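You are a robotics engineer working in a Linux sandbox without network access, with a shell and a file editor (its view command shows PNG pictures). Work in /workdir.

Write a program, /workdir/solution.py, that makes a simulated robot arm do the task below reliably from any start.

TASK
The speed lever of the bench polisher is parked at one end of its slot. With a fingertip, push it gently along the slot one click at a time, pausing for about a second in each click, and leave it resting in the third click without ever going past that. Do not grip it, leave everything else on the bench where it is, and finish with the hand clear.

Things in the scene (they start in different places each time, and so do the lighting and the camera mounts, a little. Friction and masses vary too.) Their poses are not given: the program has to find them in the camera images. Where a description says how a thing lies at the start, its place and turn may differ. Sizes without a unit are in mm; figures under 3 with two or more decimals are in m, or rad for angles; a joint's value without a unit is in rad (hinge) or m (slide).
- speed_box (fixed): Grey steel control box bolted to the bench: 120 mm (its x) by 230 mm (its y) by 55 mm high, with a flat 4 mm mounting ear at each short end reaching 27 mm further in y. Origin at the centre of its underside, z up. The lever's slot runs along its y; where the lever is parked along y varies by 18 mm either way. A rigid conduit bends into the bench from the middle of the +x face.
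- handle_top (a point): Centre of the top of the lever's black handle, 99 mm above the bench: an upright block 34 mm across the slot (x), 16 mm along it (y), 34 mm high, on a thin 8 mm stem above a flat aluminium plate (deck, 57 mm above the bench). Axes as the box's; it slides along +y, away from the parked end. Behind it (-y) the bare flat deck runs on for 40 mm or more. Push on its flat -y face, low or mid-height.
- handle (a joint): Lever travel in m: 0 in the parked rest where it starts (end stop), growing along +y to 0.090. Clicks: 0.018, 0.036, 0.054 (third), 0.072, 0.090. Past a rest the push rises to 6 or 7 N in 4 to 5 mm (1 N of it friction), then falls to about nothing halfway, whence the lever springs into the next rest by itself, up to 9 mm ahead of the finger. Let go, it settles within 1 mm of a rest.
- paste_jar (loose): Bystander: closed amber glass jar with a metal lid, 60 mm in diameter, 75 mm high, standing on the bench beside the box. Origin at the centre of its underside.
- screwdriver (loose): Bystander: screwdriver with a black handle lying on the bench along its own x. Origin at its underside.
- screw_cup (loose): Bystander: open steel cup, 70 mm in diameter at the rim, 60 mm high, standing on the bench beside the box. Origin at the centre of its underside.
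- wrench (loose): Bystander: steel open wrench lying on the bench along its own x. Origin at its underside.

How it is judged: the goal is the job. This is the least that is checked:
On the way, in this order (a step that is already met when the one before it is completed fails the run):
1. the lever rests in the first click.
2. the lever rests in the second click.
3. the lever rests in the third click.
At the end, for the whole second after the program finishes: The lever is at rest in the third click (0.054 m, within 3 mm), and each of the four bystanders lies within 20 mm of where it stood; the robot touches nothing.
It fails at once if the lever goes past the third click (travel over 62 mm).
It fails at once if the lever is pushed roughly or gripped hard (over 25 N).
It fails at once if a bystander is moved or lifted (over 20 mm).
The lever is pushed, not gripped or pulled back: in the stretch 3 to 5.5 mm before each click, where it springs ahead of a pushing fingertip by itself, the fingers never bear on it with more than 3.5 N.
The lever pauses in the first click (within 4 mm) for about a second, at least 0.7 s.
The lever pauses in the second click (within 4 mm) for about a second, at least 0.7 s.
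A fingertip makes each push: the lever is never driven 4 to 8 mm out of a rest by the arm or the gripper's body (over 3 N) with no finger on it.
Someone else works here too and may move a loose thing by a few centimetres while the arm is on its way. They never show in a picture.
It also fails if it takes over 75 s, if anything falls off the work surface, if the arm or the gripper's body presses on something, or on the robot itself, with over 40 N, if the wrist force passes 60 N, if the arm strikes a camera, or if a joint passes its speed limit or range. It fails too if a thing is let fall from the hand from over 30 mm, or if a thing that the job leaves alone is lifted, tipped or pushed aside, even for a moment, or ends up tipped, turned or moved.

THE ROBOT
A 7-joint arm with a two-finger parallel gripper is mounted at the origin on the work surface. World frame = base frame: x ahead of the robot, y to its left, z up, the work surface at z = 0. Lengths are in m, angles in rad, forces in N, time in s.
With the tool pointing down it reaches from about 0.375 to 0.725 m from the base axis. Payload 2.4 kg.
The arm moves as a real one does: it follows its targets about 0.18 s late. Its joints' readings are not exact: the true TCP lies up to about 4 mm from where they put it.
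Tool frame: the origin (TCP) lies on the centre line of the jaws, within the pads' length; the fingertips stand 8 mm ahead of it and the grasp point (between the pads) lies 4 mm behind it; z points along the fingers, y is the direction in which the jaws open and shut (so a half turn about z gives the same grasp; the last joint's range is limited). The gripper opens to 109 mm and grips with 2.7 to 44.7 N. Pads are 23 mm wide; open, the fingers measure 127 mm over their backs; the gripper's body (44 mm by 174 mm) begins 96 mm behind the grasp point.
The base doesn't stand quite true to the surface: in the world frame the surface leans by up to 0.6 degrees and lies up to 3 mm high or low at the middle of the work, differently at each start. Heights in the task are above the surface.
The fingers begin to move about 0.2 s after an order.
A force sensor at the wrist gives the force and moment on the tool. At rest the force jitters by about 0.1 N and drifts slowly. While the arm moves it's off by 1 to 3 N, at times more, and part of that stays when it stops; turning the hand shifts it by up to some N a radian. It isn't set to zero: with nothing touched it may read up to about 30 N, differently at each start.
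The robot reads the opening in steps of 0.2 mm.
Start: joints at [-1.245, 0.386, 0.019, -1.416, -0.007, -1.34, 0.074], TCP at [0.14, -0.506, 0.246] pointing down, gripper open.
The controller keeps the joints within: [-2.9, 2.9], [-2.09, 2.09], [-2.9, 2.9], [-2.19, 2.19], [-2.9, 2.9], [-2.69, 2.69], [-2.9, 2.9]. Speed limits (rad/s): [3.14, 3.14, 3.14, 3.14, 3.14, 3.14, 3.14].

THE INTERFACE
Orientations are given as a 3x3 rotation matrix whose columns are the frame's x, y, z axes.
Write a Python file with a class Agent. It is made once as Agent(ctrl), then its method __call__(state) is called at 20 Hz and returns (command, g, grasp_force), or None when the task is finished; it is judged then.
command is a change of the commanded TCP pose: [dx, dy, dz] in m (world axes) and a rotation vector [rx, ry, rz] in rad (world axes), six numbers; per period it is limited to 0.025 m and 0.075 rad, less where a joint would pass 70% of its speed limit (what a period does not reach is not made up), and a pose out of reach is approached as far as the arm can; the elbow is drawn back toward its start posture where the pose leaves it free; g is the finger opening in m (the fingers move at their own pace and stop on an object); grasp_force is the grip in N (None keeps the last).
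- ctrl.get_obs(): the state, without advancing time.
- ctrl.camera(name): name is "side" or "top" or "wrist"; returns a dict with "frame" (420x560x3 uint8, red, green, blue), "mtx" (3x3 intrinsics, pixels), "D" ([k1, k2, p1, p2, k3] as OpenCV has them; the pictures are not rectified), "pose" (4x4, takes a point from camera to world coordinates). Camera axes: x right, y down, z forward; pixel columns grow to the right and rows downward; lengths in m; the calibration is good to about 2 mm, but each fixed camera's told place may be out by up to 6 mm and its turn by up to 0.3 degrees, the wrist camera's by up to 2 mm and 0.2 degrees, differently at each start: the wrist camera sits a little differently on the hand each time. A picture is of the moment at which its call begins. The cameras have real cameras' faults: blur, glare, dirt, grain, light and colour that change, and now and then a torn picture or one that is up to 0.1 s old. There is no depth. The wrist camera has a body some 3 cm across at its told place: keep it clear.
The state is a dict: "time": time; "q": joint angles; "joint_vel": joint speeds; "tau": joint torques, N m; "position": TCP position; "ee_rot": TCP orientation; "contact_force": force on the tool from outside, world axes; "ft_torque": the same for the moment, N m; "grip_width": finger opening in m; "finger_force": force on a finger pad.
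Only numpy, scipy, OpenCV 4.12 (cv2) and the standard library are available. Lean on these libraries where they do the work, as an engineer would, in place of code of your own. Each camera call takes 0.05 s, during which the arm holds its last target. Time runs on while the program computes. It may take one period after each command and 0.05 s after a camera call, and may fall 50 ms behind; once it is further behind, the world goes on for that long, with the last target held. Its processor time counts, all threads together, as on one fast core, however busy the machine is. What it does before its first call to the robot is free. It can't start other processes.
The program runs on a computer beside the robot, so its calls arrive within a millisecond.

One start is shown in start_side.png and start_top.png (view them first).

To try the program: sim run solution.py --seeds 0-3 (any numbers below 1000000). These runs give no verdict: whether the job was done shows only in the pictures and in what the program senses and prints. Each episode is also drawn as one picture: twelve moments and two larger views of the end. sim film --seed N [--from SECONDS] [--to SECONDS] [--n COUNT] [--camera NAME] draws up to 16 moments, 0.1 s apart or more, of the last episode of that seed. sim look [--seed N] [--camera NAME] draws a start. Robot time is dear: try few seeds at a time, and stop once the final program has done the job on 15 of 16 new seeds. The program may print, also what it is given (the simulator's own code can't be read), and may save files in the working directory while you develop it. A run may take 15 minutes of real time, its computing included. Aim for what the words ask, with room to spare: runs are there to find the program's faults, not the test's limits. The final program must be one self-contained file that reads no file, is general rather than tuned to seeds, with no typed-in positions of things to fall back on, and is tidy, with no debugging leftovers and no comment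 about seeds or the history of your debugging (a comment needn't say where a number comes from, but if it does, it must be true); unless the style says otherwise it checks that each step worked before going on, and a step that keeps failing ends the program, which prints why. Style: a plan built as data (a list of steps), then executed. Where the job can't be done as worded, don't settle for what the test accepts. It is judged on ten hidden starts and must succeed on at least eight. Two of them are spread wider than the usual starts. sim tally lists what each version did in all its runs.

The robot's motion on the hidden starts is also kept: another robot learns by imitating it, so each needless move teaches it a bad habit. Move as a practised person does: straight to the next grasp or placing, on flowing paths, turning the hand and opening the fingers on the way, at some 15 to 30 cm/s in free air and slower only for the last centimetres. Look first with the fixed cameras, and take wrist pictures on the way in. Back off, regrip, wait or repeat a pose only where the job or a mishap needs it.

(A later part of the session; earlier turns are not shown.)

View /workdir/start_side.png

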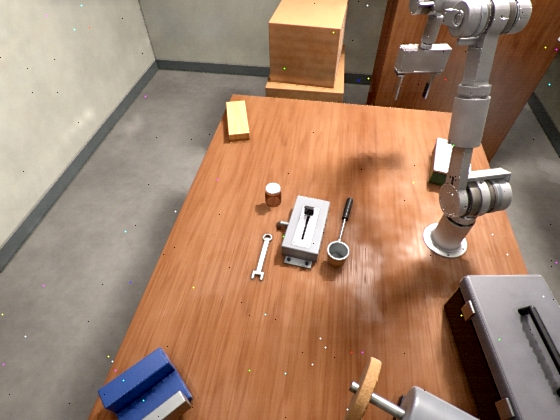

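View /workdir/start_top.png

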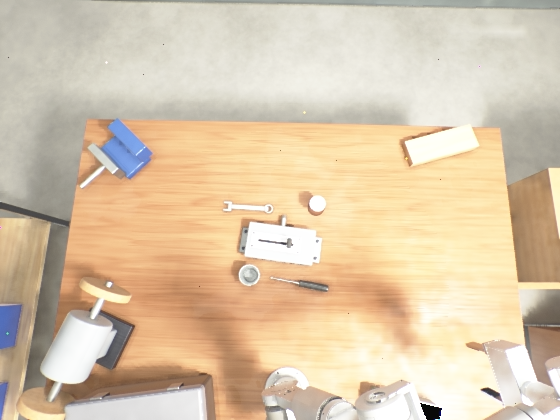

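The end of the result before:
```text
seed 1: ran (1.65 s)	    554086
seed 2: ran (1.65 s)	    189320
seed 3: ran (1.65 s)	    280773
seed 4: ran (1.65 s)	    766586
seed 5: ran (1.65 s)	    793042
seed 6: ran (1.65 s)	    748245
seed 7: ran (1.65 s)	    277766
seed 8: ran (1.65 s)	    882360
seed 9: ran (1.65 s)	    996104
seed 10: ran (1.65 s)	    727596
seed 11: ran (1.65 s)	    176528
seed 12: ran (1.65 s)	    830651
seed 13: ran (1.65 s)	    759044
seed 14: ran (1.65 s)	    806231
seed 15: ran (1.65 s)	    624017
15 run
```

```bash
cd /workdir; i=0; for k in 16838 554086 189320 280773 766586 793042 748245 277766 882360 996104 727596 176528 830651 759044 806231 624017; do mv data/s_$k.pkl data/f$i.pkl; i=$((i+1)); done
cat > ortho.py <<'E'
import numpy as np, cv2, pickle
def proj(c,P):
    T=np.linalg.inv(c['pose']); return cv2.projectPoints(P.reshape(-1,1,3).astype(float),cv2.Rodrigues(T[:3,:3])[0],T[:3,3],c['mtx'],c['D'])[0].reshape(P.shape[:-1]+(2,))
for n in('top','side'):
  ims=[]
  for i in range(16):
    c=pickle.load(open(f'data/f{i}.pkl','rb'))[n][0]
    x,y=np.meshgrid(np.arange(.9,.2,-.002),np.arange(.45,-.45,-.002),indexing='ij')
    uv=proj(c,np.stack([x,y,x*0+.055],-1)).astype('f4')
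    im=cv2.remap(c['frame'],uv,None,cv2.INTER_CUBIC)[...,::-1].copy(); cv2.putText(im,str(i),(5,20),0,.7,(0,255,0),2); ims.append(im)
  cv2.imwrite(f'pics/o_{n}.png',np.vstack([np.hstack(ims[k:k+4]) for k in range(0,16,4)]))
E
python3 ortho.py
```

View /workdir/pics/o_top.png

View /workdir/pics/o_side.png

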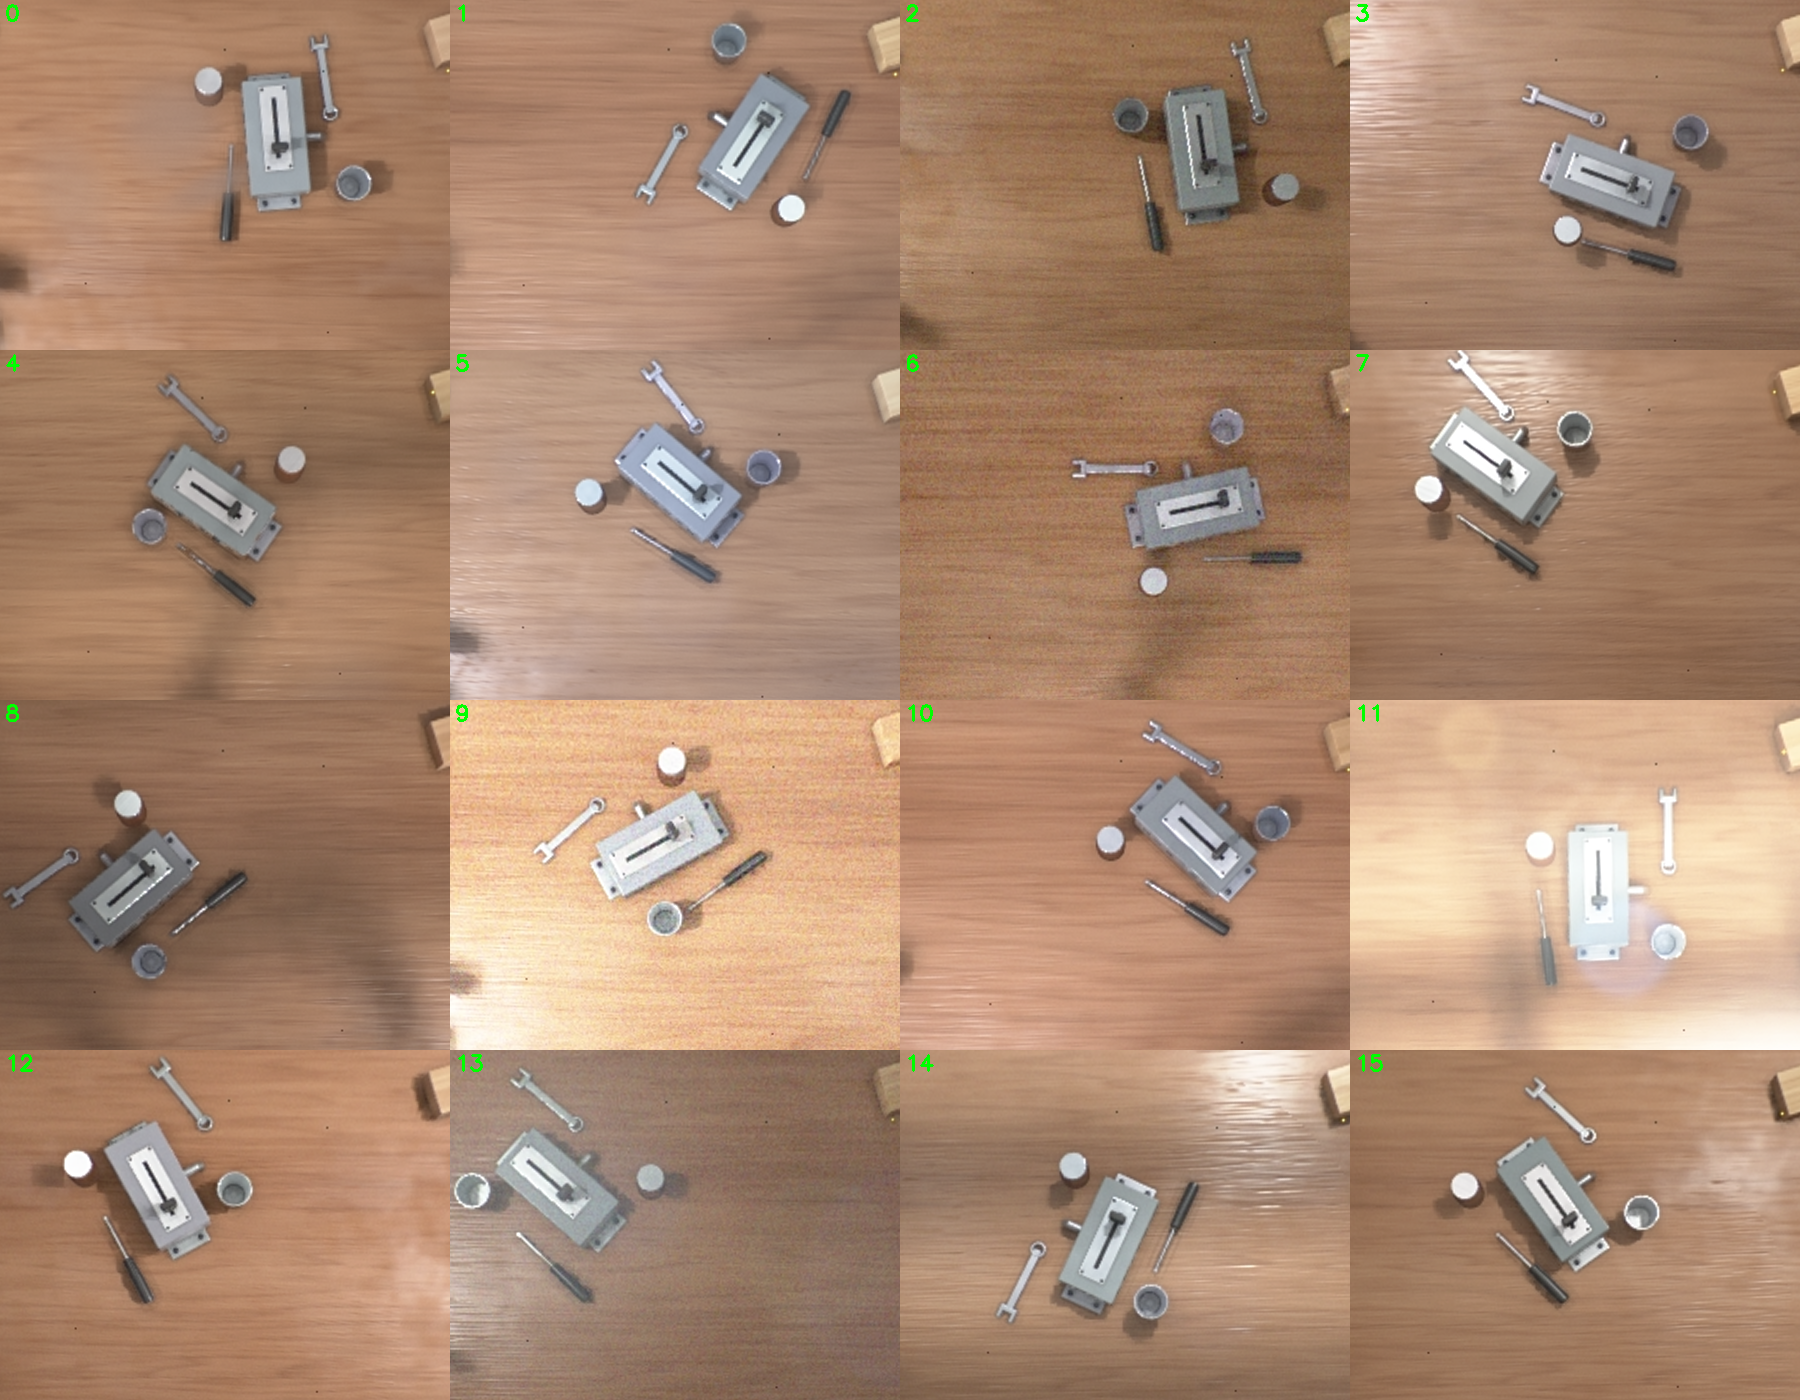

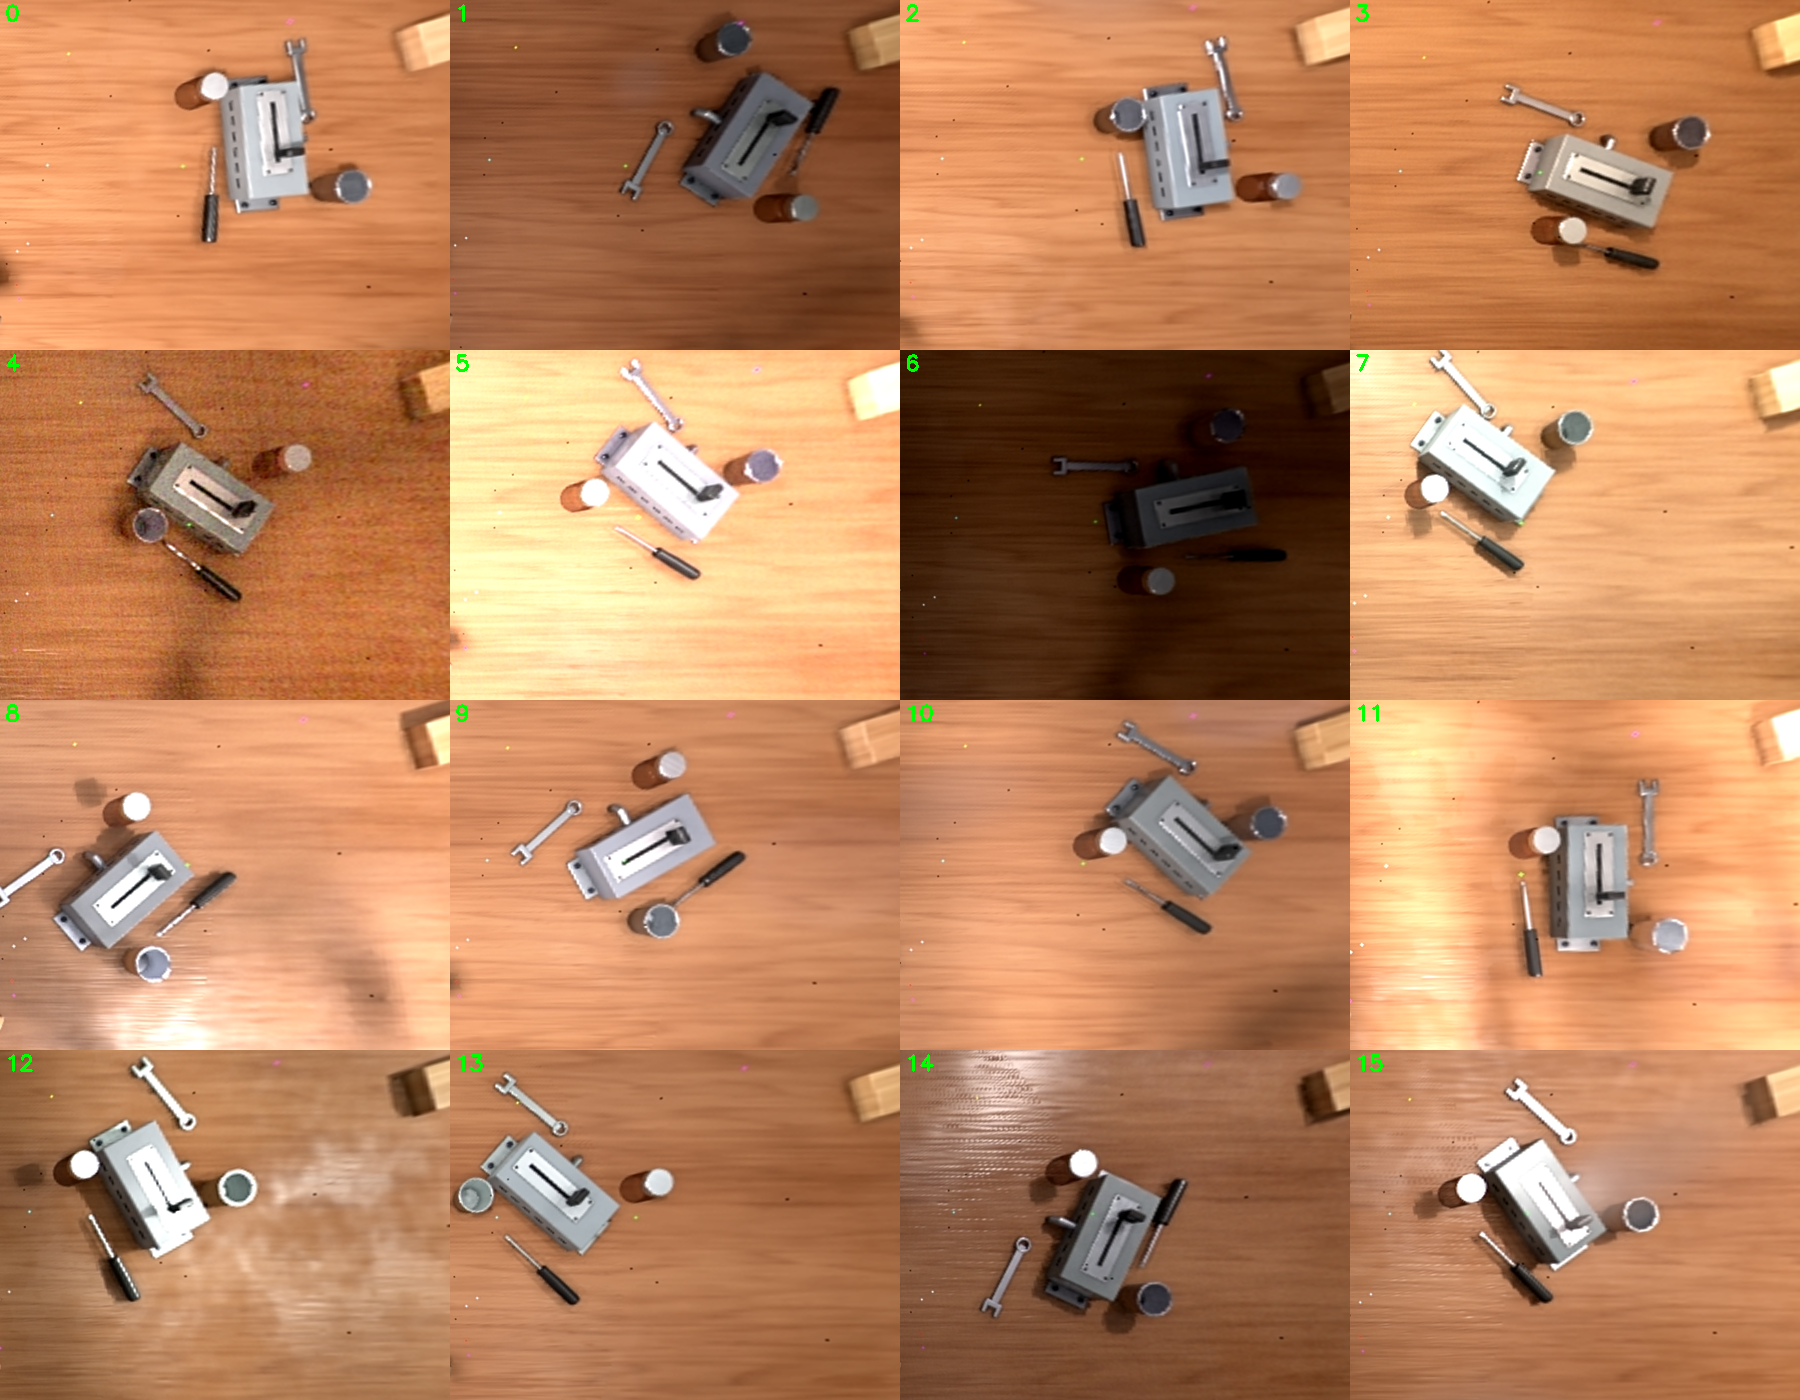

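```bash
cd /workdir; cat > vis.py <<'E'
import cv2
import numpy as np
from scipy.spatial.transform import Rotation
cv2.setNumThreads(1)
DECK_Z=.057
def project(cam, points):
    local = (points - cam["pose"][:3, 3]) @ cam["pose"][:3, :3]
    flat = cv2.projectPoints(local.reshape(-1, 1, 3), np.zeros(3), np.zeros(3), cam["mtx"], cam["D"])[0]
    return flat.reshape(points.shape[:-1] + (2,))
CELL=.003; ORG=np.array([.1,-.66]); SIZE=(290,440)
def plan_view(cam,image,z):
    R,t=cam['pose'][:3,:3],cam['pose'][:3,3]
    H=R.T@np.column_stack([[CELL,0,0],[0,CELL,0],np.append(ORG,z)-t])
    m=cv2.initUndistortRectifyMap(cam['mtx'],cam['D'],np.linalg.inv(H),np.eye(3),SIZE,cv2.CV_32FC1)
    return cv2.remap(image,*m,cv2.INTER_LINEAR,borderMode=cv2.BORDER_REPLICATE)
def kernels(yaw):
    g=np.arange(-52,53)*CELL; X,Y=np.meshgrid(g,g)
    x=X*np.cos(yaw)+Y*np.sin(yaw); y=-X*np.sin(yaw)+Y*np.cos(yaw)
    def rect(a,b): return np.clip((a-abs(x))/CELL+.5,0,1)*np.clip((b-abs(y))/CELL+.5,0,1)
    def ring(i,o):
        i=rect(*i); o=rect(*o)-i
        return (o/o.sum()-i/i.sum()).astype('f4')
    return ring((.004,.045),(.02,.045))[32:-32,32:-32], ring((.06,.115),(.085,.135))
YAWS=np.radians(np.arange(-90,90,6)); K=[kernels(a) for a in YAWS]
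def coarse(cams):
    L=C=0
    for c in cams:
        f=c['frame'].astype('f4')+4
        l=plan_view(c,np.log(f.mean(2)),DECK_Z); w=plan_view(c,(f[...,0]-f[...,2])/(f[...,0]+f[...,2]),DECK_Z)
        L=L+l/len(cams); C=C+w/np.median(w)/len(cams)
    S=np.array([np.maximum(cv2.filter2D(L,-1,a),0)*np.maximum(cv2.filter2D(C,-1,b),0) for a,b in K])
    k,r,c=np.unravel_index(S.argmax(),S.shape)
    M=S.max(0); b=M.max(); M[max(r-25,0):r+25,max(c-25,0):c+25]=0
    return ORG+CELL*np.array([c,r]),YAWS[k],b,M.max()
if __name__=='__main__':
    import pickle,time
    for i in range(16):
        d=pickle.load(open(f'data/f{i}.pkl','rb')); t=time.time()
        p,a,b,m=coarse([d['top'][0],d['side'][0]]); print(i,p,round(np.degrees(a)),b,m,time.time()-t)
E
python3 vis.py
```

```text
0 [ 0.637 -0.099] -84 0.4290671 0.12345492 0.5655748844146729
1 [ 0.628 -0.162] 54 0.6855716 0.20686142 0.5939323902130127
2 [0.832 0.621] -42 0.23135167 0.22794859 0.6599173545837402
3 [ 0.544 -0.06 ] -18 0.6963168 0.22337778 0.6411025524139404
4 [0.61  0.033] -36 0.75732374 0.2826567 0.657585859298706
5 [ 0.643 -0.006] -42 0.64328945 0.1840976 0.6523137092590332
6 [ 0.586 -0.138] 12 1.1873143 0.23786572 0.6593668460845947
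7 [0.676 0.165] -36 0.39540073 0.15069568 0.664299726486206
8 [0.52  0.192] 42 0.5756051 0.39325422 0.6532578468322754
9 [0.604 0.054] 30 0.69692546 0.19712342 0.6581993103027344
10 [ 0.634 -0.135] -42 0.3429232 0.11783593 0.6613647937774658
11 [ 0.541 -0.045] -90 0.42253542 0.1721219 0.6492094993591309
12 [0.634 0.138] -60 0.47944888 0.3964053 0.6729950904846191
13 [0.64  0.255] -42 0.4525092 0.24079455 0.6664237976074219
14 [0.526 0.03 ] 66 0.7660113 0.37664956 0.5658340454101562
15 [0.817 0.621] -42 0.46624023 0.31475312 0.4233379364013672
```

```bash
cd /workdir; cat > hover.py <<'E'
import numpy as np, pickle
from scipy.spatial.transform import Rotation as Ro
class Agent:
    def __init__(s, ctrl): s.c=ctrl; s.g=s.run()
    def __call__(s, st): s.st=st; return next(s.g,None)
    def go(s,p,R,T):
        n=int(T*20); u=np.linspace(0,1,n+1); u=np.diff(u**3*(10-15*u+6*u*u))
        d=np.r_[p-s.p,Ro.from_matrix(R@s.R.T).as_rotvec()]
        for k in u: yield d*k,0.,10
        s.p,s.R=p,R
        for k in range(10): yield d*0,0.,10
        print(p,s.st['position']-p,Ro.from_matrix(R@s.st['ee_rot'].T).as_rotvec(),s.st['q'],s.st['contact_force'],s.st['grip_width'],s.st['finger_force'])
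    def run(s):
        np.set_printoptions(precision=4,suppress=True,linewidth=200)
        s.p,s.R=s.st['position'],s.st['ee_rot']; out=[]
        def RR(a): a=np.radians(a); return np.array([[np.cos(a),np.sin(a),0],[np.sin(a),-np.cos(a),0],[0,0,-1]])
        out.append((s.c.camera('wrist'),s.st))
        for p,a,T in [((.53,-.11,.2),-18,3),((.53,-.07,.125),-18,1),((.53,-.07,.125),72,2)]:
            yield from s.go(np.array(p),RR(a),T); out.append((s.c.camera('wrist'),s.st))
        pickle.dump(out,open('data/h3.pkl','wb'))
E
sim run hover.py --seeds 3; python3 -c "
import pickle,cv2,numpy as np
from vis import *
o=pickle.load(open('data/h3.pkl','rb'))
f=[cv2.resize(c['frame'][...,::-1],None,fx=1.5,fy=1.5) for c,_ in o]
cv2.imwrite('pics/a.png',np.vstack([np.hstack(f[:2]),np.hstack(f[2:])]))
ims=[]
for c,_ in o[1:]:
    x,y=np.meshgrid(np.arange(-.07,.07,.00025),np.arange(.13,-.13,-.00025)); a=np.radians(-18)
    P=np.stack([.544+x*np.cos(a)-y*np.sin(a),-.06+x*np.sin(a)+y*np.cos(a),x*0+.057],-1)
    im=cv2.remap(c['frame'][...,::-1],project(c,P).astype('f4'),None,cv2.INTER_CUBIC); im[::40,::4]=(0,255,0); im[::4,::40]=(0,255,0); ims.append(im)
cv2.imwrite('pics/b.png',np.hstack(ims))
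"
```

View /workdir/pics/a.png

View /workdir/pics/b.png

```text
seed 3: ran (9.0 s)
  peaks (forces smoothed over 0.04 s; joint_speed as a share of its limit): {'wrist_N': 0.84, 'joint_speed': 0.43}
  printed:
    [ 0.53 -0.11  0.2 ] [-0.0033 -0.0015  0.0026] [0.0045 0.0023 0.0055] [-0.3036  0.4092  0.2411 -1.5051 -0.1053 -1.237   0.2724] [ 2.4769 -0.1052  0.2994] 0.000428 0.0
    [ 0.53  -0.07   0.125] [-0.004  -0.0015  0.0021] [0.0044 0.001  0.0055] [-0.1563  0.4747  0.1334 -1.6321 -0.0757 -1.0385  0.3206] [ 2.6903 -0.0513  0.0709] 0.000428 0.0
    [ 0.53  -0.07   0.125] [-0.003   0.0005  0.0027] [-0.0026  0.0042  0.0013] [-0.2588  0.459   0.2795 -1.6583 -0.1392 -1.0399 -1.192 ] [ 2.0926 -1.0951  0.1409] 0.000428 0.0
seed 3 drawn, picture: /workdir/pics/film_17_3.png
1 run
```

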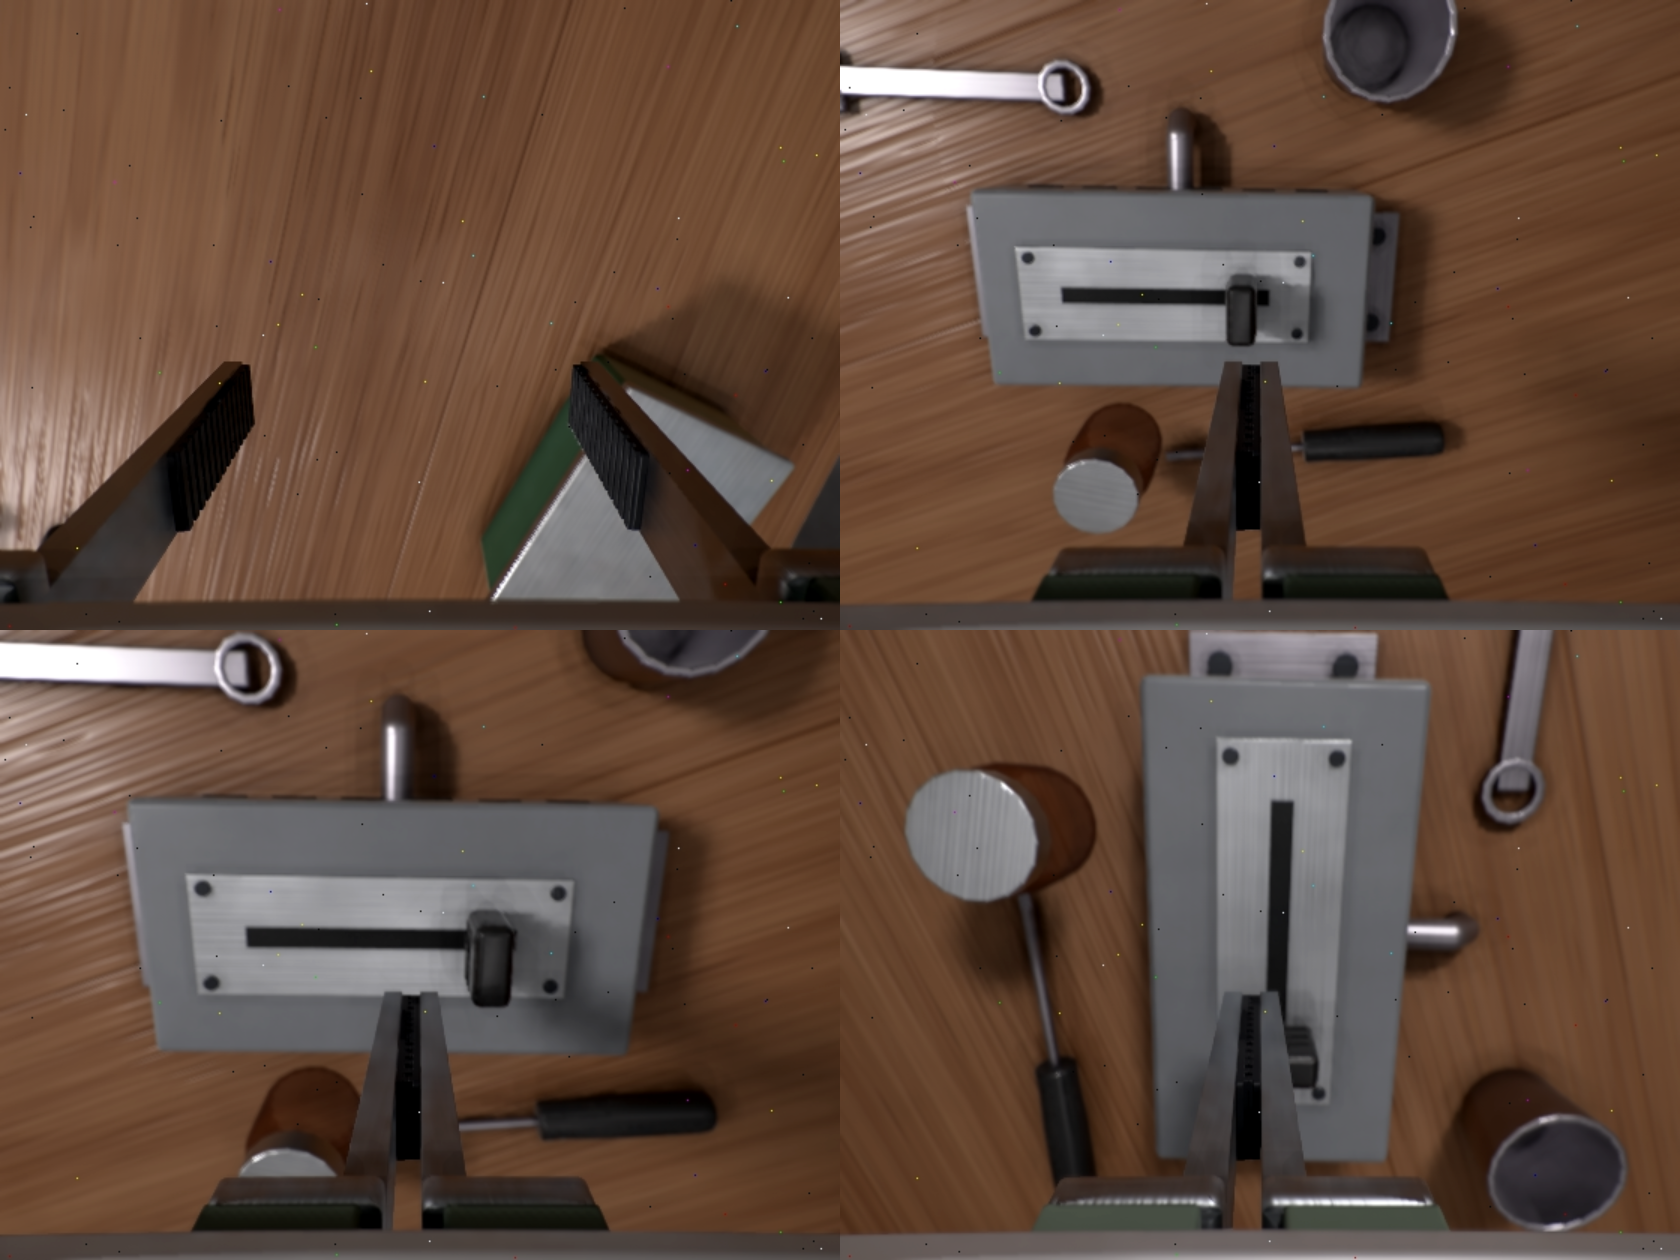

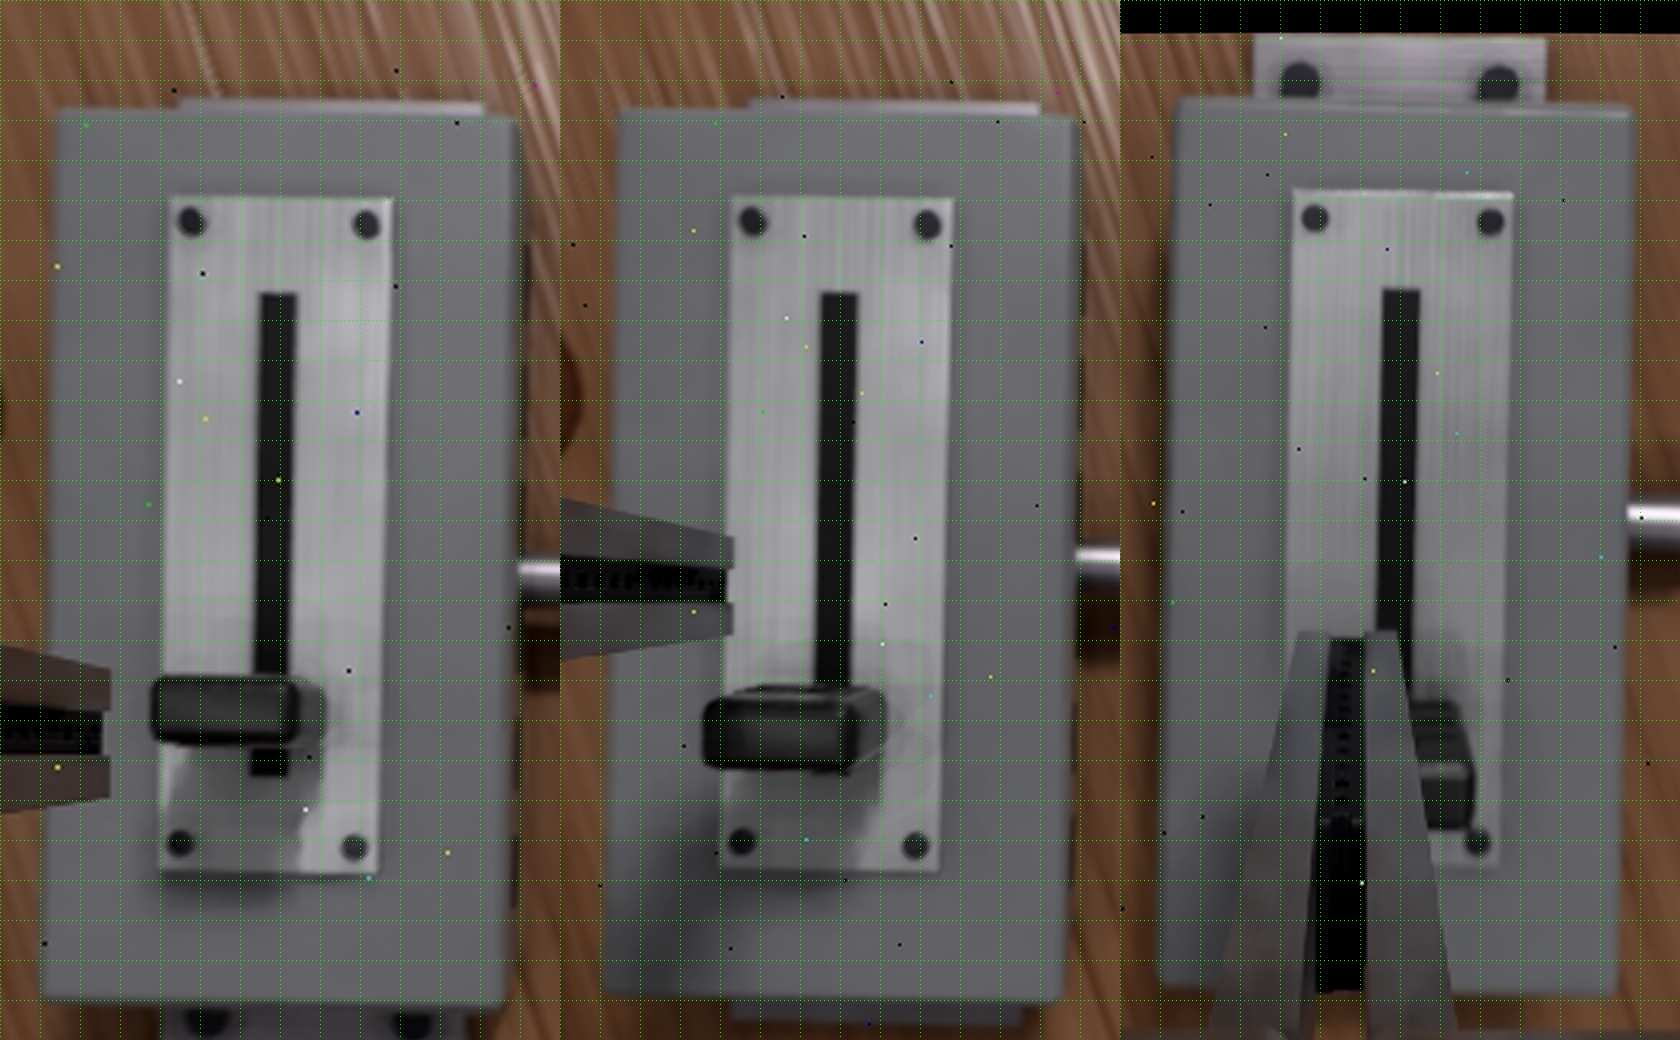

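```bash
cd /workdir; cat > solution.py <<'E'
"""Push the polisher's speed lever into its third click with a fingertip.

The fixed cameras find the slot, the wrist camera refines it on the way in, and
the back of one shut finger pushes the handle just over each ridge, from where
it springs into the click by itself. Each click is checked by feel and by sight.

The deck frame has the box's axes and its origin in the middle of the slot.
Units are m, rad, N and s.
"""
from collections import deque
from typing import NamedTuple

import cv2
import numpy as np
from scipy.optimize import minimize
from scipy.spatial.transform import Rotation

cv2.setNumThreads(1)

PLAN = [
    ("find_lever",),
    ("reach_behind_handle",),
    ("push_into_click", 1),
    ("pause_in_click", 1),
    ("push_into_click", 2),
    ("pause_in_click", 2),
    ("push_into_click", 3),
    ("pause_in_click", 3),
    ("withdraw",),
]

# The speed box. Slot and screws were measured in wrist pictures.
BOX_HALF = np.array([0.060, 0.115])
DECK_HEIGHT = 0.057
SLOT_HALF = np.array([0.0045, 0.060])
SCREWS = [(x, y) for x in (-0.022, 0.022) for y in (-0.078, 0.078)]
SCREW_RADIUS = 0.0035
STROKE = 0.090
PITCH = 0.018
HANDLE_CORNERS = np.array([(x, y - STROKE / 2, z) for x in (-0.017, 0.017)
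                           for y in (-0.008, 0.008) for z in (0.008, 0.042)])
PARKED_FACE = HANDLE_CORNERS[:, 1].min()

# The robot.
PERIOD = 0.05
LAG = 0.18
MAX_SHIFT, MAX_TURN = 0.024, 0.072
FINGER_BACK, FINGER_AHEAD = 0.009, 0.008    # edge of a shut fingertip, from the TCP
HAND_LENGTH = 0.32                          # wrist joint to TCP
WRIST_REACH = 0.735
SHUT_FORCE = 20.0

# The motion.
TRAVEL_SPEED = 0.28
TURN_SPEED = 0.9
LEAN = np.radians(6)        # the tip leads, so that it alone meets the handle
PUSH_HEIGHT = 0.022         # fingertip above the deck
STANDOFF = 0.010            # fingertip behind the handle on arrival
PUSH_SPEED = 0.018
PUSH_DEPTH = 0.012          # out of a rest: past halfway, well short of the click
PUSH_FORCE_LIMIT = 15.0
BUMP_FORCE = 12.0
RIDGE_FORCE = 3.0           # least fall of the force that counts as a click
PAUSE = 0.8
CLICK_TOLERANCE = 0.005

# Least edge contrasts at which a picture is believed.
DECK_CONTRAST = 0.10
HANDLE_CONTRAST = 0.10


class StepFailed(Exception):
    """A step of the plan could not be done; the message says why."""


class Deck(NamedTuple):
    """Pose of the deck frame in the world."""
    x: float
    y: float
    z: float
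    yaw: float

    @property
    def axes(self):
        c, s = np.cos(self.yaw), np.sin(self.yaw)
        return np.array([[c, -s, 0], [s, c, 0], [0, 0, 1]])

    def to_world(self, points):
        return np.asarray(points) @ self.axes.T + self[:3]

    def from_world(self, points):
        return (np.asarray(points) - self[:3]) @ self.axes


# ---------------------------------------------------------------- vision

class View:
    """One rectified picture and its projection."""

    def __init__(self, shot):
        self.colour = cv2.undistort(shot["frame"], shot["mtx"], shot["D"])
        grey = cv2.cvtColor(self.colour, cv2.COLOR_RGB2GRAY).astype(np.float32)
        self.grey = cv2.GaussianBlur(grey, (0, 0), 0.6) + 4
        self.matrix = shot["mtx"] @ np.linalg.inv(shot["pose"])[:3]
        self.eye = shot["pose"][:3, 3]
        self.focal = shot["mtx"][0, 0]

    def project(self, points):
        rays = points @ self.matrix[:, :3].T + self.matrix[:, 3]
        return (rays[..., :2] / rays[..., 2:]).astype(np.float32)

    def contrast(self, inner, outer):
        """For each row of pixel pairs, how much darker the inner ones are (-1 to 1)."""
        dark, light = (cv2.remap(self.grey, pixels, None, cv2.INTER_LINEAR,
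                                 borderMode=cv2.BORDER_REPLICATE) for pixels in (inner, outer))
        return ((light - dark) / (light + dark)).mean(axis=1)

    def plan(self, corner, cell, size):
        """The picture laid onto the deck's plane, columns along x and rows along y."""
        grid = np.array([[cell, 0, corner[0]], [0, cell, corner[1]], [0, 0, DECK_HEIGHT], [0, 0, 1]])
        return cv2.warpPerspective(self.colour, self.matrix @ grid, size,
                                   flags=cv2.INTER_LINEAR | cv2.WARP_INVERSE_MAP,
                                   borderMode=cv2.BORDER_REPLICATE)


class BoxFinder:
    """Searches the arm's reach for a dark slot in a grey box on the wooden bench."""
    CELL = 0.004
    CORNER = np.array([0.10, -0.68])
    SIZE = (210, 340)
    YAWS = np.radians(np.arange(-90, 90, 7.5))

    def __init__(self):
        self.kernels = [(self.kernel(yaw, SLOT_HALF, 0.016), self.kernel(yaw, BOX_HALF, 0.035))
                        for yaw in self.YAWS]
        self.places = self.CORNER + self.CELL * np.dstack(np.meshgrid(*map(np.arange, self.SIZE)))
        radius = np.linalg.norm(self.places, axis=2)
        self.in_reach = (radius > 0.32) & (radius < 0.82)

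    def kernel(self, yaw, half, rim):
        """Mean over a turned rectangle less the mean over a rim around it."""
        cells = int(np.linalg.norm(half + rim) / self.CELL) + 1
        line = np.arange(-cells, cells + 1) * self.CELL
        local = np.abs(np.dstack(np.meshgrid(line, line)) @ Deck(0, 0, 0, yaw).axes[:2, :2])
        inside, whole = (np.clip((h - local) / self.CELL + 0.5, 0, 1).prod(axis=2)
                         for h in (half, half + rim))
        around = whole - inside
        return (inside / inside.sum() - around / around.sum()).astype(np.float32)

    def features(self, view):
        """Plan maps of thin dark marks and of lack of the wood's colour."""
        plan = view.plan(self.CORNER, self.CELL, self.SIZE).astype(np.float32) + 4
        marks = cv2.morphologyEx(np.log(plan.mean(axis=2)), cv2.MORPH_BLACKHAT, np.ones((5, 5)))
        red, _, blue = cv2.split(cv2.blur(plan, (3, 3)))
        warmth = (red - blue) / (red + blue)
        grey = np.clip(1 - warmth / max(np.median(warmth), 0.02), 0, 1)
        return np.minimum(marks, 0.7), grey

    def search(self, views):
        """Rough deck pose, which may be half a turn out."""
        marks, grey = np.mean([self.features(view) for view in views], axis=0)
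        scores = np.array([cv2.filter2D(marks, -1, slot).clip(0) * cv2.filter2D(grey, -1, box).clip(0)
                           for slot, box in self.kernels]) * self.in_reach
        turn, row, column = np.unravel_index(scores.argmax(), scores.shape)
        return Deck(*self.places[row, column], DECK_HEIGHT, self.YAWS[turn])


def deck_edges():
    """Points on the outlines of slot and screws, and their outward normals."""
    edges = []
    for side in (-1, 1):
        edges += [((side * SLOT_HALF[0], y, 0), (side, 0, 0))
                  for y in np.linspace(-0.95, 0.95, 14) * SLOT_HALF[1]]
        edges += [((x, side * SLOT_HALF[1], 0), (0, side, 0))
                  for x in np.linspace(-0.6, 0.6, 4) * SLOT_HALF[0]]
    for angle in np.arange(6) * np.pi / 3:
        normal = np.array([np.cos(angle), np.sin(angle), 0])
        edges += [((x, y, 0) + SCREW_RADIUS * normal, normal) for x, y in SCREWS]
    return np.array(edges).transpose(1, 0, 2)


EDGE_POINTS, EDGE_NORMALS = deck_edges()


def fit_deck(view, guess, fit_height):
    """Deck pose near the guess that best explains the picture, and its edge contrast."""
    def contrast(deck, gap, shifts):
        return view.contrast(*(view.project(deck.to_world(EDGE_POINTS + g * EDGE_NORMALS) + shifts[:, None])
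                               for g in (-gap, gap)))

    fine = 1.3 * np.linalg.norm(view.eye - guess[:3]) / view.focal
    line = np.linspace(-0.018, 0.018, 13)
    shifts = np.array([(x, y, 0) for x in line for y in line])
    yaws = guess.yaw + np.radians([-5, -2.5, 0, 2.5, 5])
    scores = np.array([contrast(guess._replace(yaw=yaw), max(fine, 0.003), shifts) for yaw in yaws])
    turn, shift = np.unravel_index(scores.argmax(), scores.shape)
    start = np.append(guess[:3] + shifts[shift], yaws[turn])

    steps = np.diag([0.0015, 0.0015, 0.004, 0.02])[[True, True, fit_height, True]]
    simplex = np.vstack([np.zeros(len(steps)), np.eye(len(steps))])
    best = minimize(lambda u: -contrast(Deck(*start + u @ steps), max(fine, 0.0013), np.zeros((1, 3)))[0],
                    simplex[0], method="Nelder-Mead",
                    options={"initial_simplex": simplex, "xatol": 0.05, "maxfev": 130})
    return Deck(*start + best.x @ steps), -best.fun


def handle_contrast(view, deck, travels):
    """Contrast along the handle's outline, were it at each of these travels."""
    inner, outer = [], []
    for travel in travels:
        hull = cv2.convexHull(view.project(deck.to_world(HANDLE_CORNERS + (0, travel, 0))))[:, 0]
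        sides = np.roll(hull, -1, axis=0) - hull
        lengths = np.linalg.norm(sides, axis=1)
        ends = np.cumsum(lengths)
        along = (np.arange(60) + 0.5) / 60 * ends[-1]
        side = np.searchsorted(ends, along)
        tangents = sides[side] / lengths[side, None]
        points = hull[side] + tangents * (along - ends[side] + lengths[side])[:, None]
        normals = tangents[:, ::-1] * (1, -1)
        inner.append(points - 2.0 * normals)
        outer.append(points + 1.5 * normals)
    return view.contrast(np.float32(inner), np.float32(outer))


def measure_travel(view, deck):
    """The lever's travel in a wrist picture, or None if the picture is unclear."""
    deck, contrast = fit_deck(view, deck, fit_height=True)
    travels = np.arange(-0.006, STROKE + 0.006, 0.001)
    scores = handle_contrast(view, deck, travels)
    if contrast < DECK_CONTRAST or scores.max() < HANDLE_CONTRAST:
        return None
    return travels[scores.argmax()]
E
cat > t1.py <<'E'
from solution import *
import pickle,time,glob
np.set_printoptions(precision=3,suppress=True,linewidth=200)
F=BoxFinder()
for i in range(16):
    d=pickle.load(open(f'data/f{i}.pkl','rb'))
    for k in range(3):
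        t=time.time(); vs=[View(d[n][k]) for n in('top','side')]; g=F.search(vs); t1=time.time()-t
        fs=[fit_deck(v,g,False) for v in vs]; t2=time.time()-t
        marks, grey = np.mean([F.features(view) for view in vs], axis=0)
        S = (np.array([cv2.filter2D(marks, -1, slot).clip(0) * cv2.filter2D(grey, -1, box).clip(0) for slot, box in F.kernels]) * F.in_reach).max(0)
        r=S[np.linalg.norm(F.places-g[:2],axis=2)>.06].max()/S.max()
        print(i,np.array(g),'%.2f'%r,*[f"| {(np.array(f)-g)*[1e3,1e3,1e3,57]//.1*.1} {c:.2f} {handle_contrast(v,f,[0,.09])}" for v,(f,c) in zip(vs,fs)],'%.2f %.2f'%(t1,t2))
for c,st in pickle.load(open('data/h3.pkl','rb')):
    t=time.time();v=View(c); f,s=fit_deck(v,Deck(.55,-.05,.057,-.3),True); t1=time.time()-t; print(np.array(f)*1e3,s,t1,measure_travel(v,f),handle_contrast(v,f,[0,.018,.09]),time.time()-t, st['ee_rot'].T@(c['pose'][:3,3]-st['position'])*1e3)
E
python3 t1.py
```

```text
0 [ 0.636 -0.1    0.057 -1.44 ] 0.32 | [ 8.9 -1.3  0.  -2.7] 0.24 [0.257 0.01 ] | [ 0.4  1.6  0.  -1.8] 0.24 [0.398 0.047] 0.26 0.29
0 [ 0.636 -0.1    0.057 -1.44 ] 0.32 | [ 8.9 -1.3  0.  -2.7] 0.24 [0.257 0.009] | [ 0.4  1.6  0.  -1.8] 0.23 [0.395 0.047] 0.23 0.25
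0 [ 0.636 -0.1    0.057 -1.44 ] 0.32 | [ 8.9 -1.3  0.  -2.7] 0.24 [0.258 0.009] | [ 0.4  1.6  0.  -1.7] 0.23 [0.397 0.047] 0.18 0.20
1 [ 0.62  -0.156  0.057  0.916] 0.39 | [-1.2  4.   0.   3.5] 0.21 [0.245 0.   ] | [ 1.9 -4.4  0.   3.8] 0.31 [0.516 0.041] 0.19 0.20
1 [ 0.62  -0.156  0.057  0.916] 0.38 | [-1.3  4.1  0.   3.7] 0.21 [0.246 0.   ] | [ 2.2 -4.6  0.   3.9] 0.31 [0.513 0.041] 0.16 0.18
1 [ 0.62  -0.156  0.057  0.916] 0.38 | [-1.2  4.   0.   3.5] 0.21 [0.244 0.   ] | [ 2.4 -4.8  0.   4.1] 0.32 [0.515 0.042] 0.16 0.18
2 [ 0.612 -0.148  0.057 -1.44 ] 0.27 | [-1.3 -6.2  0.   0.2] 0.23 [0.187 0.027] | [0.7 3.2 0.  0.1] 0.22 [0.37  0.046] 0.17 0.18
2 [ 0.612 -0.148  0.057 -1.44 ] 0.27 | [-0.7 -6.1  0.   0.2] 0.23 [0.186 0.024] | [0.7 3.2 0.  0.1] 0.22 [0.369 0.046] 0.16 0.18
2 [ 0.612 -0.148  0.057 -1.44 ] 0.27 | [-1.3 -6.2  0.   0.2] 0.23 [0.181 0.029] | [0.8 3.2 0.  0. ] 0.22 [0.37  0.046] 0.16 0.18
3 [ 0.54  -0.068  0.057 -0.393] 0.40 | [ 1.7 -1.   0.   2.4] 0.24 [ 0.197 -0.003] | [0.4 1.  0.  1.8] 0.30 [0.406 0.052] 0.16 0.18
3 [ 0.54  -0.068  0.057 -0.393] 0.40 | [ 1.8 -0.9  0.   2.5] 0.24 [ 0.203 -0.004] | [0.4 0.9 0.  2.1] 0.29 [0.401 0.052] 0.17 0.19
3 [ 0.54  -0.068  0.057 -0.393] 0.40 | [ 1.6 -1.   0.   2.4] 0.24 [ 0.203 -0.004] | [0.6 1.  0.  2.1] 0.29 [0.406 0.053] 0.16 0.17
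4 [ 0.604  0.024  0.057 -0.654] 0.35 | [-4.  -4.2  0.   2.9] 0.27 [0.267 0.013] | [ 0.  -2.1  0.   3.1] 0.32 [0.504 0.025] 0.16 0.18
4 [ 0.604  0.024  0.057 -0.654] 0.36 | [-3.9 -4.3  0.   3. ] 0.27 [0.268 0.012] | [ 0.  -2.3  0.   3.3] 0.33 [0.478 0.032] 0.16 0.18
4 [ 0.604  0.024  0.057 -0.654] 0.35 | [-4.1 -4.5  0.   2.8] 0.27 [0.271 0.013] | [-0.2 -2.4  0.   3. ] 0.31 [0.491 0.027] 0.17 0.19
5 [ 0.64  -0.008  0.057 -0.654] 0.34 | [-3.1 -5.1  0.  -3.1] 0.23 [0.192 0.014] | [-1.4 -2.6  0.  -3. ] 0.22 [0.345 0.022] 0.16 0.18
5 [ 0.64  -0.008  0.057 -0.654] 0.35 | [-2.9 -4.9  0.  -3.1] 0.23 [0.187 0.014] | [-1.6 -3.   0.  -3. ] 0.22 [0.344 0.021] 0.16 0.18
5 [ 0.64  -0.008  0.057 -0.654] 0.34 | [-3. -5.  0. -3.] 0.23 [0.189 0.014] | [-1.5 -3.2  0.  -2.7] 0.22 [0.339 0.02 ] 0.16 0.17
6 [ 0.588 -0.144  0.057  0.262] 0.41 | [-1.2 -3.1  0.  -3. ] 0.27 [ 0.296 -0.007] | [ 1.4 -3.1  0.  -2.1] 0.36 [0.575 0.002] 0.16 0.17
6 [ 0.588 -0.144  0.057  0.262] 0.42 | [-1.1 -3.1  0.  -3.1] 0.26 [ 0.281 -0.001] | [ 1.2 -2.7  0.  -2.1] 0.37 [0.623 0.006] 0.17 0.18
6 [ 0.588 -0.144  0.057  0.262] 0.42 | [-1.1 -3.1  0.  -2.9] 0.26 [ 0.294 -0.005] | [ 1.3 -2.9  0.  -2.1] 0.37 [0.617 0.004] 0.16 0.18
7 [ 0.684  0.176  0.057 -0.654] 0.33 | [-1.4 -0.7  0.   1.1] 0.18 [ 0.268 -0.009] | [ 1.6 -0.3  0.   1.3] 0.24 [0.35  0.012] 0.28 0.31
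7 [ 0.684  0.176  0.057 -0.654] 0.33 | [-1.4 -0.6  0.   1.2] 0.19 [ 0.274 -0.01 ] | [ 1.6 -0.2  0.   1.3] 0.23 [0.325 0.01 ] 0.16 0.18
7 [ 0.684  0.176  0.057 -0.654] 0.32 | [-1.4 -0.5  0.   1.2] 0.18 [ 0.266 -0.009] | [ 1.7 -0.2  0.   1.2] 0.21 [0.314 0.009] 0.17 0.18
8 [0.524 0.188 0.057 0.654] 0.35 | [4.3 0.6 0.  3.3] 0.26 [0.245 0.01 ] | [ 1.  -5.1  0.   3.4] 0.28 [0.385 0.008] 0.16 0.18
8 [0.524 0.188 0.057 0.654] 0.35 | [4.4 0.5 0.  3.2] 0.26 [0.245 0.009] | [ 0.9 -5.1  0.   3.4] 0.28 [0.38  0.008] 0.17 0.18
8 [0.524 0.188 0.057 0.654] 0.35 | [4.4 0.5 0.  3.3] 0.26 [0.242 0.009] | [ 0.9 -5.2  0.   3.3] 0.28 [0.378 0.01 ] 0.17 0.18
9 [0.608 0.048 0.057 0.524] 0.42 | [ 0.8 -2.8  0.  -1. ] 0.20 [0.215 0.005] | [-4.2  6.   0.  -0.2] 0.29 [0.355 0.019] 0.27 0.30
9 [0.608 0.048 0.057 0.524] 0.41 | [ 1.  -3.   0.  -1.3] 0.20 [0.205 0.007] | [-4.4  6.   0.  -0.2] 0.29 [0.358 0.02 ] 0.26 0.29
9 [0.608 0.048 0.057 0.524] 0.43 | [ 1.1 -3.   0.  -1.2] 0.20 [0.213 0.005] | [-4.5  6.1  0.  -0.2] 0.29 [0.367 0.018] 0.28 0.31
10 [ 0.624 -0.144  0.057 -0.785] 0.37 | [-0.1 -8.   0.   1.9] 0.24 [0.25  0.018] | [-1.2  1.1  0.   1.8] 0.21 [0.401 0.02 ] 0.26 0.30
10 [ 0.628 -0.14   0.057 -0.785] 0.32 | [ -4.  -12.    0.    1.9] 0.24 [0.248 0.02 ] | [-5.4 -2.5  0.   1.5] 0.20 [0.368 0.019] 0.25 0.27
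10 [ 0.624 -0.144  0.057 -0.785] 0.37 | [ 0.  -7.9  0.   1.9] 0.24 [0.247 0.018] | [-1.3  1.4  0.   1.6] 0.21 [0.39  0.021] 0.27 0.30
11 [ 0.544 -0.044  0.057 -1.571] 0.34 | [-3.3 -1.7  0.   0.4] 0.09 [0.097 0.01 ] | [ 9.5 -1.9  0.   0.5] 0.25 [0.352 0.052] 0.19 0.20
11 [ 0.54  -0.044  0.057 -1.571] 0.33 | [ 0.8 -1.6  0.   0.5] 0.13 [0.144 0.01 ] | [12.4 -1.7  0.   0.2] 0.15 [0.26  0.026] 0.17 0.19
11 [ 0.544 -0.044  0.057 -1.571] 0.34 | [-3.3 -1.7  0.   0.3] 0.11 [0.089 0.013] | [ 9.4 -1.9  0.   0.5] 0.23 [0.324 0.048] 0.17 0.18
12 [ 0.624  0.132  0.057 -1.047] 0.36 | [ 0.3  1.6  0.  -1.2] 0.25 [0.285 0.012] | [ 6.   3.   0.  -0.1] 0.15 [0.259 0.021] 0.18 0.19
12 [ 0.624  0.132  0.057 -1.047] 0.35 | [ 0.3  1.7  0.  -1.3] 0.25 [0.286 0.013] | [ 7.6  3.7  0.  -0.7] 0.20 [0.27  0.037] 0.17 0.18
12 [ 0.624  0.132  0.057 -1.047] 0.35 | [ 0.2  1.7  0.  -1.4] 0.24 [0.287 0.012] | [6.3 3.  0.  0. ] 0.16 [0.281 0.024] 0.18 0.20
13 [ 0.632  0.248  0.057 -0.785] 0.39 | [7.5 1.7 0.  3.6] 0.15 [0.191 0.001] | [-1.  -2.3  0.   3.9] 0.35 [0.461 0.025] 0.17 0.19
13 [ 0.632  0.248  0.057 -0.785] 0.39 | [7.5 1.5 0.  3.8] 0.15 [0.192 0.005] | [-0.9 -2.3  0.   3.9] 0.36 [0.465 0.026] 0.16 0.18
13 [ 0.632  0.244  0.057 -0.785] 0.42 | [7.5 5.8 0.  3.7] 0.15 [0.192 0.003] | [-1.   1.7  0.   3.9] 0.35 [0.46  0.025] 0.16 0.18
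14 [0.52  0.032 0.057 1.178] 0.36 | [-1.4  2.7  0.  -2. ] 0.22 [0.301 0.003] | [ 3.6 -3.4  0.  -2.8] 0.35 [0.53  0.036] 0.19 0.21
14 [0.52  0.032 0.057 1.178] 0.36 | [-1.4  2.8  0.  -2. ] 0.22 [0.292 0.001] | [ 3.4 -3.3  0.  -2.7] 0.33 [0.514 0.034] 0.16 0.18
14 [0.52  0.032 0.057 1.178] 0.36 | [-1.6  2.8  0.  -2. ] 0.22 [0.303 0.002] | [ 3.4 -3.2  0.  -2.7] 0.33 [0.507 0.033] 0.16 0.18
15 [ 0.592  0.04   0.057 -0.916] 0.34 | [ 1.  -1.5  0.  -2.3] 0.23 [0.312 0.012] | [-2.7  1.1  0.  -1.4] 0.11 [ 0.245 -0.004] 0.21 0.22
15 [ 0.592  0.04   0.057 -0.916] 0.33 | [ 1.  -1.5  0.  -2.3] 0.23 [0.312 0.012] | [-2.5  1.4  0.  -1.4] 0.10 [ 0.235 -0.003] 0.18 0.20
15 [ 0.592  0.04   0.057 -0.916] 0.34 | [ 1.  -1.5  0.  -2.3] 0.23 [0.311 0.012] | [-2.7  1.1  0.  -1.4] 0.11 [ 0.241 -0.004] 0.22 0.25
[ 532.     -68.      57.    -387.266] 0.0 0.015437602996826172 None [0. 0. 0.] 0.03229188919067383 [  79.484    3.561 -169.425]
[ 541.074  -62.401   55.422 -332.471] 0.5023977160453796 0.020477294921875 0.0 [ 0.266 -0.006 -0.002] 0.03965258598327637 [  79.49     3.584 -169.432]
[ 541.425  -62.541   55.793 -331.139] 0.5214407444000244 0.01859307289123535 0.001 [ 0.188 -0.036 -0.001] 0.039205312728881836 [  79.588    3.552 -169.562]
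[ 542.298  -62.375   55.513 -334.813] 0.3627064824104309 0.026887893676757812 -0.002 [ 0.148  0.077 -0.002] 0.04812169075012207 [  79.485    3.561 -169.426]
```

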